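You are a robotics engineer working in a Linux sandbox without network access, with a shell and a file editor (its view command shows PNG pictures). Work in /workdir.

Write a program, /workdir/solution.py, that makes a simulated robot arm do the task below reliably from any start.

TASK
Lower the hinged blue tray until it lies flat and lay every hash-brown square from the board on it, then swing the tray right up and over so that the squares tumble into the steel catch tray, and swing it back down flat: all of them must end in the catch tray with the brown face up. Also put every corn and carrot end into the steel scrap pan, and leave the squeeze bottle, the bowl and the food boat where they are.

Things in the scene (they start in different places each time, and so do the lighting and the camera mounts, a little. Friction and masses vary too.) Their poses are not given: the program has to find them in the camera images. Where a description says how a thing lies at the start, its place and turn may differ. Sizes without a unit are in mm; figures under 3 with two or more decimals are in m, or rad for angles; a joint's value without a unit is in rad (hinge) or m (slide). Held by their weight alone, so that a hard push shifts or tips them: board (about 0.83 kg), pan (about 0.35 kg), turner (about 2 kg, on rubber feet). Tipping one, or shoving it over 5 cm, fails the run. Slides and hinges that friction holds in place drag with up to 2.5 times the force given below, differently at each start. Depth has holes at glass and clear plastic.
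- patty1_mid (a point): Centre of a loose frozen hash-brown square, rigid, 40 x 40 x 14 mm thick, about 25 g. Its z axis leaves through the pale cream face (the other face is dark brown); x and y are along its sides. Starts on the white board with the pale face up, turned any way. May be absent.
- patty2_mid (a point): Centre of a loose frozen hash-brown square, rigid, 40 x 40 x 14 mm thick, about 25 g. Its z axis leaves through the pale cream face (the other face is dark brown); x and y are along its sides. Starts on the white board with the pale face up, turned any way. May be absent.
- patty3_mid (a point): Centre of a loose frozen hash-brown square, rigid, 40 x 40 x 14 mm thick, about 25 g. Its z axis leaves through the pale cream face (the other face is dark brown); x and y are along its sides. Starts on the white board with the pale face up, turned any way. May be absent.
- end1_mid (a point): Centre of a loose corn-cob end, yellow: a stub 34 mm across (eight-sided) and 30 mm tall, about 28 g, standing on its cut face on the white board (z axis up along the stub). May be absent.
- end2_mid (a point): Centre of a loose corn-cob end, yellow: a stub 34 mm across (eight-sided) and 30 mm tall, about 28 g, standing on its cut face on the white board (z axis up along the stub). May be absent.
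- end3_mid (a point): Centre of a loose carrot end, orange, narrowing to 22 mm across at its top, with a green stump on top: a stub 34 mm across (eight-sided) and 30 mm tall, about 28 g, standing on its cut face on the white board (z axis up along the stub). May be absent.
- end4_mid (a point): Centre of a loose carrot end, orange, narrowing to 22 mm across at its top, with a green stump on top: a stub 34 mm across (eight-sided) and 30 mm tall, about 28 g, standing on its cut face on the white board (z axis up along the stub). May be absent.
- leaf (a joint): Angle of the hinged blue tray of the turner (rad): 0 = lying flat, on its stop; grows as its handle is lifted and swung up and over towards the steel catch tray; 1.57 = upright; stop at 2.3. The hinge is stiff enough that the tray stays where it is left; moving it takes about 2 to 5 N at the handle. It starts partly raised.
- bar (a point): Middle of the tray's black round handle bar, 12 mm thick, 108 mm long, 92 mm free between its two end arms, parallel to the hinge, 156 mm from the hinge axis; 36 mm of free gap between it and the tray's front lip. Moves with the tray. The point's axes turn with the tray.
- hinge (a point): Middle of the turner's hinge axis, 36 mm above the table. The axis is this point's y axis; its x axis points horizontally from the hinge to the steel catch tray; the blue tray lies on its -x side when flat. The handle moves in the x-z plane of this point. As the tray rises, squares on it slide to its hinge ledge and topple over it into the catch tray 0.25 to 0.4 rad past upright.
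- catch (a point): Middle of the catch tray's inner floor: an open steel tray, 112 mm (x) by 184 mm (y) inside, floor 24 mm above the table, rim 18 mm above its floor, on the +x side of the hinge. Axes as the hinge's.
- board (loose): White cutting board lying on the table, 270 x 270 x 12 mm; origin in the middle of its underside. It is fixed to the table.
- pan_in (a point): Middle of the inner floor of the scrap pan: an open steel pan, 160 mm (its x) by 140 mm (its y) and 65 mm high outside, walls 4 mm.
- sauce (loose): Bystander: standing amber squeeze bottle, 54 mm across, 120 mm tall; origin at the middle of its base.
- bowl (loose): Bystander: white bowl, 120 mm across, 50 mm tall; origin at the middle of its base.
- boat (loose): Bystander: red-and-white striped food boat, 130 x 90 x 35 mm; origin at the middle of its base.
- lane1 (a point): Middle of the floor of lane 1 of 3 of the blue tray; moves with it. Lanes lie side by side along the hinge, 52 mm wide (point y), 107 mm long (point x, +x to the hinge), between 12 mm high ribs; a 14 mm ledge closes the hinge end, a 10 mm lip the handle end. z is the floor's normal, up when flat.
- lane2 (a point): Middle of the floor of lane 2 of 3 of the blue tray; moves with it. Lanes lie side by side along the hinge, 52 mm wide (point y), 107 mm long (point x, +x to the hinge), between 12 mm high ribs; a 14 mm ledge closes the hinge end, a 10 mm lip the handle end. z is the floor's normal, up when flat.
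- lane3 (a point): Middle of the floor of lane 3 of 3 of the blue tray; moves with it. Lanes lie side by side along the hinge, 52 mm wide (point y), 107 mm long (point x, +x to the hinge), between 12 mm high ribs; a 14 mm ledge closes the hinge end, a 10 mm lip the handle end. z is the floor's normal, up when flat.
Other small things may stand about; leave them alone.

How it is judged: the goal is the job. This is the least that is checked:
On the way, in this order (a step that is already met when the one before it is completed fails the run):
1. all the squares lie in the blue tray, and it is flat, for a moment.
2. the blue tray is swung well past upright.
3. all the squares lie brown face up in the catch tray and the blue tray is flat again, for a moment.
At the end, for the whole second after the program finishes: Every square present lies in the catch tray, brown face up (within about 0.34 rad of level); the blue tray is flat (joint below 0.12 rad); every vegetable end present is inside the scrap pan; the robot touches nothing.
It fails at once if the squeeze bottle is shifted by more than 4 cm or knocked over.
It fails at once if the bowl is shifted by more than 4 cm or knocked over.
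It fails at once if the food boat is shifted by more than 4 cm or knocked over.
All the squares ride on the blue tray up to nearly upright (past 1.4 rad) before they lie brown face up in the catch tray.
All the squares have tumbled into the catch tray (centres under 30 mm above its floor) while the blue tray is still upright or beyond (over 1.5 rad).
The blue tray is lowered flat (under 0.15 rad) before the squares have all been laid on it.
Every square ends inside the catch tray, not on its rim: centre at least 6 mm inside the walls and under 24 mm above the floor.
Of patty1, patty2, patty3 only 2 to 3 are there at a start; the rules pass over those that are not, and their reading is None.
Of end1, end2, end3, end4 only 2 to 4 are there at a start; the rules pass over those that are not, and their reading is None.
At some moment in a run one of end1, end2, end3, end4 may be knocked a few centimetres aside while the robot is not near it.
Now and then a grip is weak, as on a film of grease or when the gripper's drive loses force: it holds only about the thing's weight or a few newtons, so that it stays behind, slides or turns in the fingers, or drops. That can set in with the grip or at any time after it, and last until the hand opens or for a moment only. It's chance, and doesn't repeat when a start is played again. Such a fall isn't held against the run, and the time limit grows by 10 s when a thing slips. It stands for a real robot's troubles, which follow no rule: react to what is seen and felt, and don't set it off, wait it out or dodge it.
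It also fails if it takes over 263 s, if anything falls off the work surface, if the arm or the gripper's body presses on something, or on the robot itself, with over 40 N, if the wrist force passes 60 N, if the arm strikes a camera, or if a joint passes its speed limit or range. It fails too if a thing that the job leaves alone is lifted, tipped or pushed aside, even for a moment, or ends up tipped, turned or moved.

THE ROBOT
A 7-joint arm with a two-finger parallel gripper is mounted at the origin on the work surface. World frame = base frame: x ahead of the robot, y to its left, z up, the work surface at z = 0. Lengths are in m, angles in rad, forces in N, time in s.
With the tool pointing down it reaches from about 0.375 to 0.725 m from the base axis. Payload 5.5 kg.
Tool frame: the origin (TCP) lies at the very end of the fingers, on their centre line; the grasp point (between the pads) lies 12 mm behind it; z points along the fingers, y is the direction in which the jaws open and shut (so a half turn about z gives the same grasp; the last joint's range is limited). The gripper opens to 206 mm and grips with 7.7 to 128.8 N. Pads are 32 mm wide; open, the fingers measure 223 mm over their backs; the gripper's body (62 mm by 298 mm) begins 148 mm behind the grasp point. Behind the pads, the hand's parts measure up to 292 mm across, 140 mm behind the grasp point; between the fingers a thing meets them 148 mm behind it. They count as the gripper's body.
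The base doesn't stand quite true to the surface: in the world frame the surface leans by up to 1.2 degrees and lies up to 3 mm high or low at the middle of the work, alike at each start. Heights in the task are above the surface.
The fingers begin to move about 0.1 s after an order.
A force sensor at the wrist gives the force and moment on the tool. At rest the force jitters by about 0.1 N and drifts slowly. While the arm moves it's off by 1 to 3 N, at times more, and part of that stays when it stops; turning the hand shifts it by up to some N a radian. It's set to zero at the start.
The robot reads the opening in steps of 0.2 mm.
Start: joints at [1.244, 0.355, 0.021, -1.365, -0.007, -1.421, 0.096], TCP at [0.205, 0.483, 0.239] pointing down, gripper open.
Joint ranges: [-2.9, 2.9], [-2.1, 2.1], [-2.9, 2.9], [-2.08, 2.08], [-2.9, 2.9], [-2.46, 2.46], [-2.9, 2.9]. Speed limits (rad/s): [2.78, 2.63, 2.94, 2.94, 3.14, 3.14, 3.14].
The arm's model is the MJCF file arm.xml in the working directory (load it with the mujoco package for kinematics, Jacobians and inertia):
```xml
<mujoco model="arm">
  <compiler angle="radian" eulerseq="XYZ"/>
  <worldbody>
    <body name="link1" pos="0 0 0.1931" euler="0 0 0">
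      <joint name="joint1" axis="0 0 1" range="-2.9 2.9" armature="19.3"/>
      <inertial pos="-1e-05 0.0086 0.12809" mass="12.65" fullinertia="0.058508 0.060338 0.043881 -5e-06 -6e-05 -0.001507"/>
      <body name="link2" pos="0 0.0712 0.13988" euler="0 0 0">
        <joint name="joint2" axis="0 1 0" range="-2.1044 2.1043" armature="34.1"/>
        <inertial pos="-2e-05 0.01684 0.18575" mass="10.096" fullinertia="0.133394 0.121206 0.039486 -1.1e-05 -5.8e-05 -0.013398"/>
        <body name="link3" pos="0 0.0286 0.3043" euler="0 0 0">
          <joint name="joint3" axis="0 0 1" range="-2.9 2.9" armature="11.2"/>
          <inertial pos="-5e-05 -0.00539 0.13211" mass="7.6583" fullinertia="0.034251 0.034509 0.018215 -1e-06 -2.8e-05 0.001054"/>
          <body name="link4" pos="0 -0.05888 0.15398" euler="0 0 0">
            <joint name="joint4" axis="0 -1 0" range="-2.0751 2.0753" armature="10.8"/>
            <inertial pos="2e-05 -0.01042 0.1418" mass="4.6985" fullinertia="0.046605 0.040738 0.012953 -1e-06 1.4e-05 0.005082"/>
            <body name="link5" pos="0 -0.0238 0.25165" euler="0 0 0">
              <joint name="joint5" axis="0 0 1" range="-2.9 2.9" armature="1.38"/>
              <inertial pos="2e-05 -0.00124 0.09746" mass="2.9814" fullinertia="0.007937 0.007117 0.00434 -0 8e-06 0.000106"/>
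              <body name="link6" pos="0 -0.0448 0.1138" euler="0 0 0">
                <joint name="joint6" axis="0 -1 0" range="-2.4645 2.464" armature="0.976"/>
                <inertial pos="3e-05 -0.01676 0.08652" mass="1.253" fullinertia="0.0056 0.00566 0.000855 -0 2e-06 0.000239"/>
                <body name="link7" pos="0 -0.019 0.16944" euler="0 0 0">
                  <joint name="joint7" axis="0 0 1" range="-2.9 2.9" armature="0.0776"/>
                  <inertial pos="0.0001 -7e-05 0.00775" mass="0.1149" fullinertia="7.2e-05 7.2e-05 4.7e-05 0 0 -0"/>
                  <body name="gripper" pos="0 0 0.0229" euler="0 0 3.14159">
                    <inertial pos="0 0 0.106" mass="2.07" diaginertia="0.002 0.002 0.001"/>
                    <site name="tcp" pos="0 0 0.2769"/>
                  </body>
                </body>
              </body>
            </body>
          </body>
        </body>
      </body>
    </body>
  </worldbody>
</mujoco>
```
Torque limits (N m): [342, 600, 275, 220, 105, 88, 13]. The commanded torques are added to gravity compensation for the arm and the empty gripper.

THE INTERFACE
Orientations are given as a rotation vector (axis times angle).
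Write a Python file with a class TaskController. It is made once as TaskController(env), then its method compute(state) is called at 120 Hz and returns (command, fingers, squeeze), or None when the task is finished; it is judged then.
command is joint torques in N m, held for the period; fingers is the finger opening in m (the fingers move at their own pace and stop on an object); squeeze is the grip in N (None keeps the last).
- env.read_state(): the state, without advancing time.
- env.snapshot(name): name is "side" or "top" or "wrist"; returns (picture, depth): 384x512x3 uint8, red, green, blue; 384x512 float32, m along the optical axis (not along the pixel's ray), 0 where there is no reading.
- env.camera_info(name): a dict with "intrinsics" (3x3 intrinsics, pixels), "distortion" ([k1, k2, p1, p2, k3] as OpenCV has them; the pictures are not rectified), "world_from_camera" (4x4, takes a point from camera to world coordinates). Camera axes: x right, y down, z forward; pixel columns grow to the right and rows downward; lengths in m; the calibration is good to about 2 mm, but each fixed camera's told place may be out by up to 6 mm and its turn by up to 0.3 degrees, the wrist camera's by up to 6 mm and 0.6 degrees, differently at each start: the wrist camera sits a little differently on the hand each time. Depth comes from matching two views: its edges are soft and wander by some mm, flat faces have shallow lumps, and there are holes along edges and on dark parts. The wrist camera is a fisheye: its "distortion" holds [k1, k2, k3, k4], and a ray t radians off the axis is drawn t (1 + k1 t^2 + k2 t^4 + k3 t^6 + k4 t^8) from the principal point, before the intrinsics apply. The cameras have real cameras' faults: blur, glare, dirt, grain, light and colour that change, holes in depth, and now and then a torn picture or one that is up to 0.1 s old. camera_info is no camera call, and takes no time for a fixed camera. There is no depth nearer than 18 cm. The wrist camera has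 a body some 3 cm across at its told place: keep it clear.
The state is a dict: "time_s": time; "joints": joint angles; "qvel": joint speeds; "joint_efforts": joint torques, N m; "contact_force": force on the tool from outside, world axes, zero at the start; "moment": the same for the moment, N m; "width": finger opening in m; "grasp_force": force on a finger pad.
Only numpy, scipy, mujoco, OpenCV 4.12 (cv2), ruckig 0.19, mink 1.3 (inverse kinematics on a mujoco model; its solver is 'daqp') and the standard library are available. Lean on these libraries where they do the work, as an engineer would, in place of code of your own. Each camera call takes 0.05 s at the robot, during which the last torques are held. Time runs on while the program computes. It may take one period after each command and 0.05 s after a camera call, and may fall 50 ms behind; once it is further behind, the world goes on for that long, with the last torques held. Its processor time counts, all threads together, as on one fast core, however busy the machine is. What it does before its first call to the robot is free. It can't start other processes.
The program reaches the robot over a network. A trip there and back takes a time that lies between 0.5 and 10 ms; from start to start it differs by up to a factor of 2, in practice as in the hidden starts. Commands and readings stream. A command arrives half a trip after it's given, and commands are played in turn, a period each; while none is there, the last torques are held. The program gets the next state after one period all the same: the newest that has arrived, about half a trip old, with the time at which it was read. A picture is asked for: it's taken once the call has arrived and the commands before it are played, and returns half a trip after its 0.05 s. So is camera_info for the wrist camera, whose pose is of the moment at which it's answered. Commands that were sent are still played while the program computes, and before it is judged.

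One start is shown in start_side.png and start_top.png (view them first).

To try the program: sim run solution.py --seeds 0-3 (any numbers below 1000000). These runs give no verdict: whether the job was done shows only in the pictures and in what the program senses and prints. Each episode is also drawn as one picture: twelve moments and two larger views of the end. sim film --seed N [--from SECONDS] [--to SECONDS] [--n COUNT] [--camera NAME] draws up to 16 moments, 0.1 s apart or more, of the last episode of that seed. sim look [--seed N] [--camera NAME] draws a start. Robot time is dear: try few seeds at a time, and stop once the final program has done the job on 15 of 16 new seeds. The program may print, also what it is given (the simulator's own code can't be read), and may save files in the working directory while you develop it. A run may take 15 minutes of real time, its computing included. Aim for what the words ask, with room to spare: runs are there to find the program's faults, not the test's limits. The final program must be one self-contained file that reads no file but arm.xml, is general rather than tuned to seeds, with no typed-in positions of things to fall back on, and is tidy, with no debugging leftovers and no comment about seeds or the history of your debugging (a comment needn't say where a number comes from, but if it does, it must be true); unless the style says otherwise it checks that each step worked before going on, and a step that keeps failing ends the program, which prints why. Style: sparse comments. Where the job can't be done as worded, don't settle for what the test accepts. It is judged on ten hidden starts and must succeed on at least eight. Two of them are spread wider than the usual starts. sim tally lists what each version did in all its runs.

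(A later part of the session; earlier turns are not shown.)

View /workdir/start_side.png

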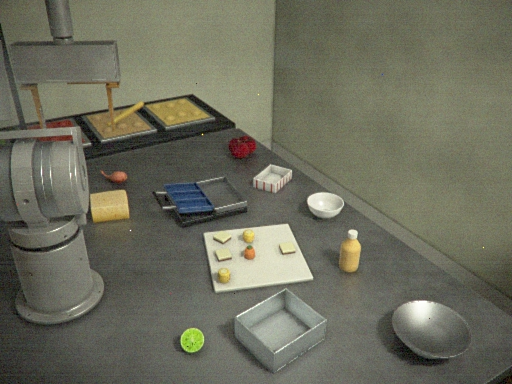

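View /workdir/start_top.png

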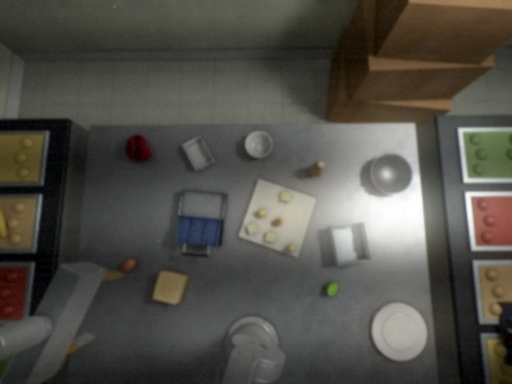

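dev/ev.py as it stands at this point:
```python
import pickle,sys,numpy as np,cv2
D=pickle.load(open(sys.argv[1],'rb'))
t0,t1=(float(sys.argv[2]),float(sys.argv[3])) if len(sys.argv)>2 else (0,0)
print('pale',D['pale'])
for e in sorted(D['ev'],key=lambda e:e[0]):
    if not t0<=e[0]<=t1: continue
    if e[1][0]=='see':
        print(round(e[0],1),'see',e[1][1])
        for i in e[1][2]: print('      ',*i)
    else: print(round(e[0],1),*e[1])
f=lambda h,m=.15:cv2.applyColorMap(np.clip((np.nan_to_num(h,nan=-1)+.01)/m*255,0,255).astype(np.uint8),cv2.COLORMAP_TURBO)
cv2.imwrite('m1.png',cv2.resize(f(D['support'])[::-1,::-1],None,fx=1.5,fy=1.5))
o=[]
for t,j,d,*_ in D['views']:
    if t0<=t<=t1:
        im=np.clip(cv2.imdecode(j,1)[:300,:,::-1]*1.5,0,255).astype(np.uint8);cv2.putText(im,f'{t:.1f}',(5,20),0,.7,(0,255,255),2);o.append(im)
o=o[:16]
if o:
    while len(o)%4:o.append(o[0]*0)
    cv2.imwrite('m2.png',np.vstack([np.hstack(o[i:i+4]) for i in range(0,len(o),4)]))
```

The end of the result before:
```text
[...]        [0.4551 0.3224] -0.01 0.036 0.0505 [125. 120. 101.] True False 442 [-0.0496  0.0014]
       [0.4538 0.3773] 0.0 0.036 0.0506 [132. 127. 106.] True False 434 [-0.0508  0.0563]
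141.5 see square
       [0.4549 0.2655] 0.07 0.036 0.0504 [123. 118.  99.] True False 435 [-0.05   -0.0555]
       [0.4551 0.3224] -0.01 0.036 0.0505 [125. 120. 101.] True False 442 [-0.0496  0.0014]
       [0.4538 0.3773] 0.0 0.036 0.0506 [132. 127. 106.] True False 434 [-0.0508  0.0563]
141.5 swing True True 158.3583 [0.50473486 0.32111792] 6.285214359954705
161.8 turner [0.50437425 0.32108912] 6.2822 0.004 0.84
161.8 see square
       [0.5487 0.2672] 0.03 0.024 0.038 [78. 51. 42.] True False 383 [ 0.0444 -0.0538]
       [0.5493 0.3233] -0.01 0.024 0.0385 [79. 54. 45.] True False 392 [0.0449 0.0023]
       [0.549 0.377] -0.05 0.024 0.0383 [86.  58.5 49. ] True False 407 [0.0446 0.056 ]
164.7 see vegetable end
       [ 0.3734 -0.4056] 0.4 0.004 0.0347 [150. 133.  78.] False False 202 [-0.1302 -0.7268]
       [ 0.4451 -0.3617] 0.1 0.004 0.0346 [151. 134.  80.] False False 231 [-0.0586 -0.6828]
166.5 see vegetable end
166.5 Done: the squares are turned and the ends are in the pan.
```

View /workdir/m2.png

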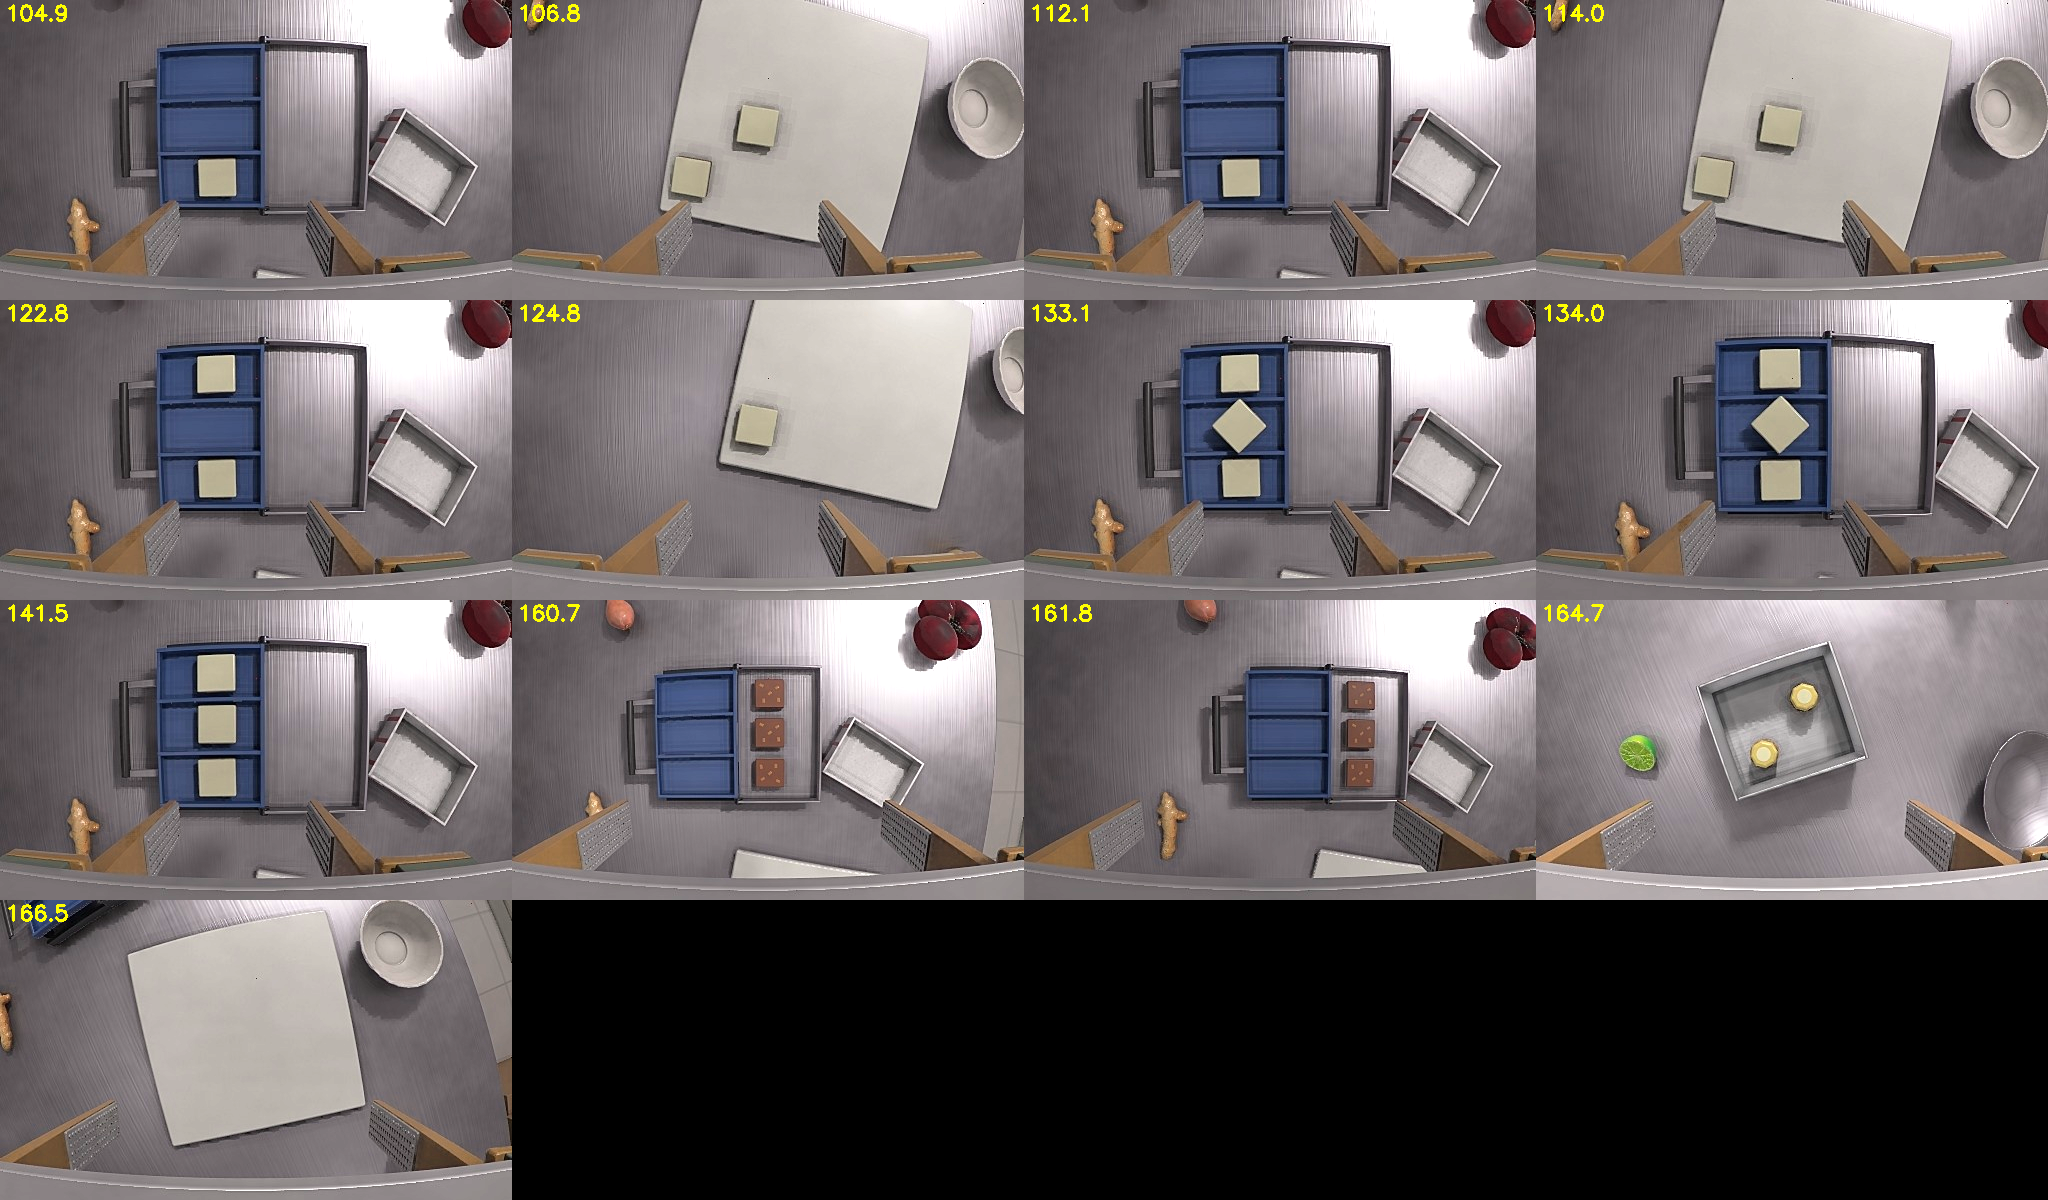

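```bash
cd /workdir; python - <<'E'
import pickle,glob,numpy as np
np.set_printoptions(precision=1,suppress=True,linewidth=200)
for f in ('15553','16996','18325'):
    D=pickle.load(open(glob.glob(f'data/r_{f}*')[0],'rb'));L=D['log']
    for t,e in D['ev']:
        if e[0]=='transfer' and (e[3] is None or e[3] is False):
            k=L[(L[:,0]>t)&(L[:,0]<e[4])&(L[:,13]==0)]
            i=np.argmax((k[:,11]<.025));k=k[max(0,i-48):i+4:6]
            print(f,e[1],round(t),'z',k[:,7]*1e3,'w',k[:,11]*1e3,'g',k[:,12])
E
cat > dev/fault2.py <<'E'

_T2=TaskController
class TaskController(_T2):
    def __init__(s,env):
        super().__init__(env); s.todo=[((.008,0.0),.052),((-.05,-.092),.052),((.05,-.1),.046)]
    def transfer(s,kind,item,height,targets,floor,yaw):
        inj=kind is SQUARE and s.todo and s.near_board(item,-.01) and item.flat
        if inj: targets=[s.hinge.point(s.todo[0][0])]; floor=s.todo[0][1]; print('INJECT',s.todo[0])
        r=yield from super().transfer(kind,item,height,targets,floor,yaw)
        if inj and r is not None: s.todo.pop(0)
        return r
E
cat solution.py dev/tail.py dev/fault2.py > dev/f4.py; sim run dev/f4.py --seeds 3; python dev/ev.py $(ls -t data/r_*|head -1) 68 140 | cut -c1-150 | uniq
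```

View /workdir/m2.png

```text
15553 square 75 z [15.1 15.1 15.1 15.1 15.2 16.8 21.  27.4 34.8] w [40.  40.  40.  40.  40.  40.  40.  38.4 23.8] g [19.8 19.8 19.8 19.8  6.5  1.3  0.8  0.   0. ]
16996 vegetable end 38 z [83.2 83.2 83.1 83.  83.  83.  82.9 82.9 82.9] w [45.7 54.8 58.2 59.3 59.7 57.  47.9 36.4 24. ] g [0. 0. 0. 0. 0. 0. 0. 0. 0.]
16996 vegetable end 58 z [82.1 82.1 82.1 82.1 82.1 82.1 82.1 82.  82. ] w [45.  54.4 58.1 59.3 59.7 57.  47.9 36.4 24. ] g [0. 0. 0. 0. 0. 0. 0. 0. 0.]
16996 square 72 z [68.  68.  68.  68.  68.  68.  68.  68.1 68.1] w [51.9 57.1 59.  59.7 59.9 57.  47.9 36.4 24. ] g [0. 0. 0. 0. 0. 0. 0. 0. 0.]
16996 square 89 z [15.2 15.2 15.2 15.2 15.2 16.  19.2 24.9 32.1] w [39.9 39.9 39.9 39.9 39.9 40.  40.  39.9 24.2] g [19.  20.  20.  20.   8.5  2.   1.5  0.8  0. ]
18325 square 107 z [15.1 15.1 15.1 15.1 15.2 16.7 21.  27.4 34.7] w [39.9 39.9 39.9 39.9 39.9 40.  40.  38.6 24.6] g [20.  20.  20.  20.   8.5  1.6  0.8  0.   0. ]
seed 3: ran (154.79 s, 3.92 s of it while the program computed)
  peaks (forces smoothed over 0.04 s; joint_speed as a share of its limit): {'wrist_N': 10.7, 'joint_speed': 0.71}
  printed:
    [  14.8] Found 3 squares and 2 vegetable ends.
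    [  21.8] fit [ 0.0036  0.0045  0.0023 -0.0007  0.0004 -0.0178 -0.0024  0.0029] lift -0.0025 board [ 0.6015 -0.0161] pan [ 0.4093 -0.3818]
    [  25.5] turner [0.5045 0.3215] 6.287 0.348 0.96
    [  36.2] turner [0.5045 0.3211] 6.2883 0.004 0.97
    [  64.6] turner [0.5047 0.3212] 6.2854 0.005 0.98
    [  66.0] INJECT ((0.008, 0.0), 0.052)
    [  73.2] turner [0.5047 0.3214] 6.2862 0.005 0.94
    [  83.2] turner [0.5043 0.3214] 6.2882 0.006 0.94
    [  85.0] INJECT ((-0.05, -0.092), 0.052)
    [  92.2] turner [0.5044 0.3212] 6.2892 0.005 0.93
    [ 101.7] turner [0.5044 0.3212] 6.2872 0.006 0.89
    [ 103.8] INJECT ((0.05, -0.1), 0.046)
    [ 111.5] turner [0.5046 0.3212] 6.2854 0.006 0.89
    [ 121.8] turner [0.5046 0.3211] 6.2857 0.006 0.89
    [ 125.8] No hold on a square; looking for it again.
    [ 127.0] turner [0.5045 0.3217] 6.2884 0.006 0.9
    [ 131.1] No hold on a square; looking for it again.
    [ 132.3] turner [0.5047 0.3214] 6.2865 0.006 0.89
    [ 136.3] No hold on a square; looking for it again.
    [ 137.5] turner [0.5047 0.3213] 6.285 0.006 0.89
    [ 141.5] No hold on a square; looking for it again.
    [ 142.7] turner [0.5047 0.3212] 6.2864 0.005 0.89
    [ 146.7] No hold on a square; looking for it again.
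    [ 147.9] turner [0.5043 0.3214] 6.2849 0.005 0.89
    [ 152.0] No hold on a square; looking for it again.
    [ 152.0] Stopped: a square cannot be laid in the tray.
    /workdir/data/r_18542_10485.pkl
seed 3 drawn, picture: /workdir/pics/film_21_3.png
1 run
pale [108. 104.  87.]
73.2 turner [0.50474035 0.32138287] 6.2862 0.005 0.94
73.2 see square
       [0.5277 0.3149] 0.07 0.024 0.0385 [127. 121. 102.] True False 444 [ 0.0232 -0.0064]
73.2 see square
       [0.5277 0.3149] 0.07 0.024 0.0385 [127. 121. 102.] True False 444 [ 0.0232 -0.0064]
74.1 see square
       [0.5274 0.3151] 0.06 0.024 0.0385 [129. 123. 104.] True False 428 [ 0.0229 -0.0062]
74.1 transfer square [0.5273785  0.31506075] [0.45474647 0.26488404] 82.425
83.2 turner [0.50434649 0.32141504] 6.2882 0.006 0.94
83.2 see square
       [0.4546 0.264 ] -0.0 0.036 0.0505 [125. 120. 100.] True False 434 [-0.0502 -0.0569]
83.2 see square
       [0.4546 0.264 ] -0.0 0.036 0.0505 [125. 120. 100.] True False 434 [-0.0502 -0.0569]
85.0 see square
       [ 0.4845 -0.0801] -0.17 0.012 0.026 [122. 117.  98.] True False 431 [-0.022  -0.4011]
       [ 0.5574 -0.0261] -0.16 0.012 0.0261 [126. 121. 101.] True False 432 [ 0.0512 -0.3475]
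85.0 INJECT ((-0.05, -0.092), 0.052)
85.0 transfer square [ 0.55741204 -0.0260787 ] [0.45492901 0.2288845 ] 91.4917
92.2 turner [0.5044139 0.3211957] 6.2892 0.005 0.93
92.2 see square
       [0.4549 0.2642] 0.07 0.036 0.0504 [123. 119.  99.] True False 433 [-0.0498 -0.0567]
       [0.4599 0.1729] 0.08 0.0 0.0141 [65. 41. 32.] True False 442 [-0.0453 -0.148 ]
92.2 see square
       [0.4549 0.2642] 0.07 0.036 0.0504 [123. 119.  99.] True False 433 [-0.0498 -0.0567]
       [0.4599 0.1729] 0.08 0.0 0.0141 [65. 41. 32.] True False 442 [-0.0453 -0.148 ]
93.5 see square
       [0.4536 0.2657] 0.05 0.036 0.0505 [154. 149. 125.] True False 455 [-0.0511 -0.0552]
       [0.4602 0.1739] 0.02 0.0 0.014 [91. 60. 50.] True False 430 [-0.045 -0.147]
93.5 transfer square [0.4601907  0.17390698] [0.45417855 0.3768826 ] 100.7167
101.7 turner [0.50443743 0.32120606] 6.2872 0.006 0.89
101.7 see square
       [0.4546 0.2637] 0.04 0.036 0.0504 [123. 119.  99.] True False 445 [-0.0501 -0.0572]
       [0.4539 0.3775] -0.0 0.036 0.0506 [80. 52. 43.] True False 425 [-0.0502  0.0566]
101.7 see square
       [0.4546 0.2637] 0.04 0.036 0.0504 [123. 119.  99.] True False 445 [-0.0501 -0.0572]
       [0.4539 0.3775] -0.0 0.036 0.0506 [80. 52. 43.] True False 425 [-0.0502  0.0566]
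103.8 see square
       [ 0.4836 -0.0794] -0.17 0.012 0.0261 [129. 124. 104.] True False 420 [-0.0229 -0.4005]
103.8 INJECT ((0.05, -0.1), 0.046)
103.8 transfer square [ 0.48362381 -0.07944286] [0.55496829 0.22139167] 110.6667
111.5 turner [0.50460338 0.32121291] 6.2854 0.006 0.89
111.5 see square
       [0.4547 0.264 ] 0.02 0.036 0.0505 [125. 121. 101.] True False 451 [-0.0501 -0.0568]
       [0.4543 0.3773] -0.01 0.036 0.0505 [82. 54. 44.] True False 429 [-0.0499  0.0565]
111.5 see square
       [0.4547 0.264 ] 0.02 0.036 0.0505 [125. 121. 101.] True False 451 [-0.0501 -0.0568]
       [0.4543 0.3773] -0.01 0.036 0.0505 [82. 54. 44.] True False 429 [-0.0499  0.0565]
119.2 see square
       [ 0.3698 -0.4048] -0.07 0.004 0.0337 [134. 119.  73.] False False 248 [-0.1383 -0.7253]
       [ 0.4453 -0.3605] -0.42 0.004 0.0327 [126.5 113.5  69.5] False False 275 [-0.0626 -0.6813]
       [0.454  0.2655] 0.01 0.036 0.0497 [151. 144. 121.] True False 374 [-0.0507 -0.0554]
       [0.4532 0.3771] 0.0 0.036 0.0499 [95. 61. 49.] True False 417 [-0.051   0.0562]
       [0.561  0.2109] 0.79 0.0124 0.0384 [88.  69.5 59. ] False False 148 [ 0.056  -0.1106]
121.8 turner [0.50459988 0.32112124] 6.2857 0.006 0.89
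121.8 see square
       [0.4546 0.264 ] 0.05 0.036 0.0504 [122. 117.  98.] True False 432 [-0.0501 -0.0569]
       [0.4541 0.3773] 0.02 0.036 0.0506 [80. 52. 43.] True False 416 [-0.0501  0.0564]
121.8 see square
       [0.4546 0.264 ] 0.05 0.036 0.0504 [122. 117.  98.] True False 432 [-0.0501 -0.0569]
       [0.4541 0.3773] 0.02 0.036 0.0506 [80. 52. 43.] True False 416 [-0.0501  0.0564]
123.0 see square
       [0.4544 0.2656] 0.01 0.036 0.0505 [153. 147. 123.] True False 450 [-0.0504 -0.0553]
       [0.5622 0.2106] -0.71 0.0123 0.0397 [98.5 83.  72.5] False False 148 [ 0.0571 -0.1108]
123.0 transfer square [0.56216216 0.21062162] None 125.825
125.8 No hold on a square; looking for it again.
127.0 turner [0.50449529 0.32169842] 6.2884 0.006 0.9
127.0 see square
       [0.4547 0.2647] -0.01 0.036 0.0504 [123. 118.  99.] True False 431 [-0.05   -0.0562]
       [0.4535 0.3778] -0.04 0.036 0.0506 [80. 52. 43.] True False 425 [-0.0507  0.0569]
127.0 see square
       [0.4547 0.2647] -0.01 0.036 0.0504 [123. 118.  99.] True False 431 [-0.05   -0.0562]
       [0.4535 0.3778] -0.04 0.036 0.0506 [80. 52. 43.] True False 425 [-0.0507  0.0569]
128.2 see square
       [0.4539 0.2658] 0.01 0.036 0.0505 [153. 147. 123.] True False 460 [-0.0508 -0.055 ]
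       [0.5622 0.2108] -0.71 0.0123 0.0398 [98. 67. 56.] False False 147 [ 0.0572 -0.1106]
128.2 transfer square [0.56220408 0.21080272] None 131.075
131.1 No hold on a square; looking for it again.
132.3 turner [0.5047255  0.32143966] 6.2865 0.006 0.89
132.3 see square
       [0.4547 0.2646] 0.05 0.036 0.0504 [123. 119.  99.] True False 444 [-0.05   -0.0563]
       [0.4538 0.3771] -0.03 0.036 0.0506 [81. 53. 43.] True False 413 [-0.0503  0.0562]
132.3 see square
       [0.4547 0.2646] 0.05 0.036 0.0504 [123. 119.  99.] True False 444 [-0.05   -0.0563]
       [0.4538 0.3771] -0.03 0.036 0.0506 [81. 53. 43.] True False 413 [-0.0503  0.0562]
133.5 see square
       [0.454  0.2655] -0.03 0.036 0.0505 [153. 147. 123.] True False 451 [-0.0508 -0.0554]
       [0.5622 0.2107] -0.71 0.0123 0.0398 [95.5 85.5 76. ] False False 146 [ 0.0572 -0.1108]
133.5 transfer square [0.56223288 0.21065753] None 136.3083
136.3 No hold on a square; looking for it again.
137.5 turner [0.50465342 0.32133034] 6.285 0.006 0.89
137.5 see square
       [0.4546 0.2641] -0.0 0.036 0.0504 [124. 119. 100.] True False 424 [-0.0501 -0.0568]
       [0.4535 0.3772] -0.01 0.036 0.0506 [81. 53. 43.] True False 420 [-0.0507  0.0563]
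137.5 see square
       [0.4546 0.2641] -0.0 0.036 0.0504 [124. 119. 100.] True False 424 [-0.0501 -0.0568]
       [0.4535 0.3772] -0.01 0.036 0.0506 [81. 53. 43.] True False 420 [-0.0507  0.0563]
138.7 see square
       [0.4542 0.2657] -0.05 0.036 0.0504 [153. 147. 123.] True False 458 [-0.0506 -0.0552]
       [0.5622 0.2107] -0.75 0.0123 0.0399 [104.  99.  87.] False False 143 [ 0.0571 -0.1107]
138.7 transfer square [0.56215385 0.21068531] None 141.525
```

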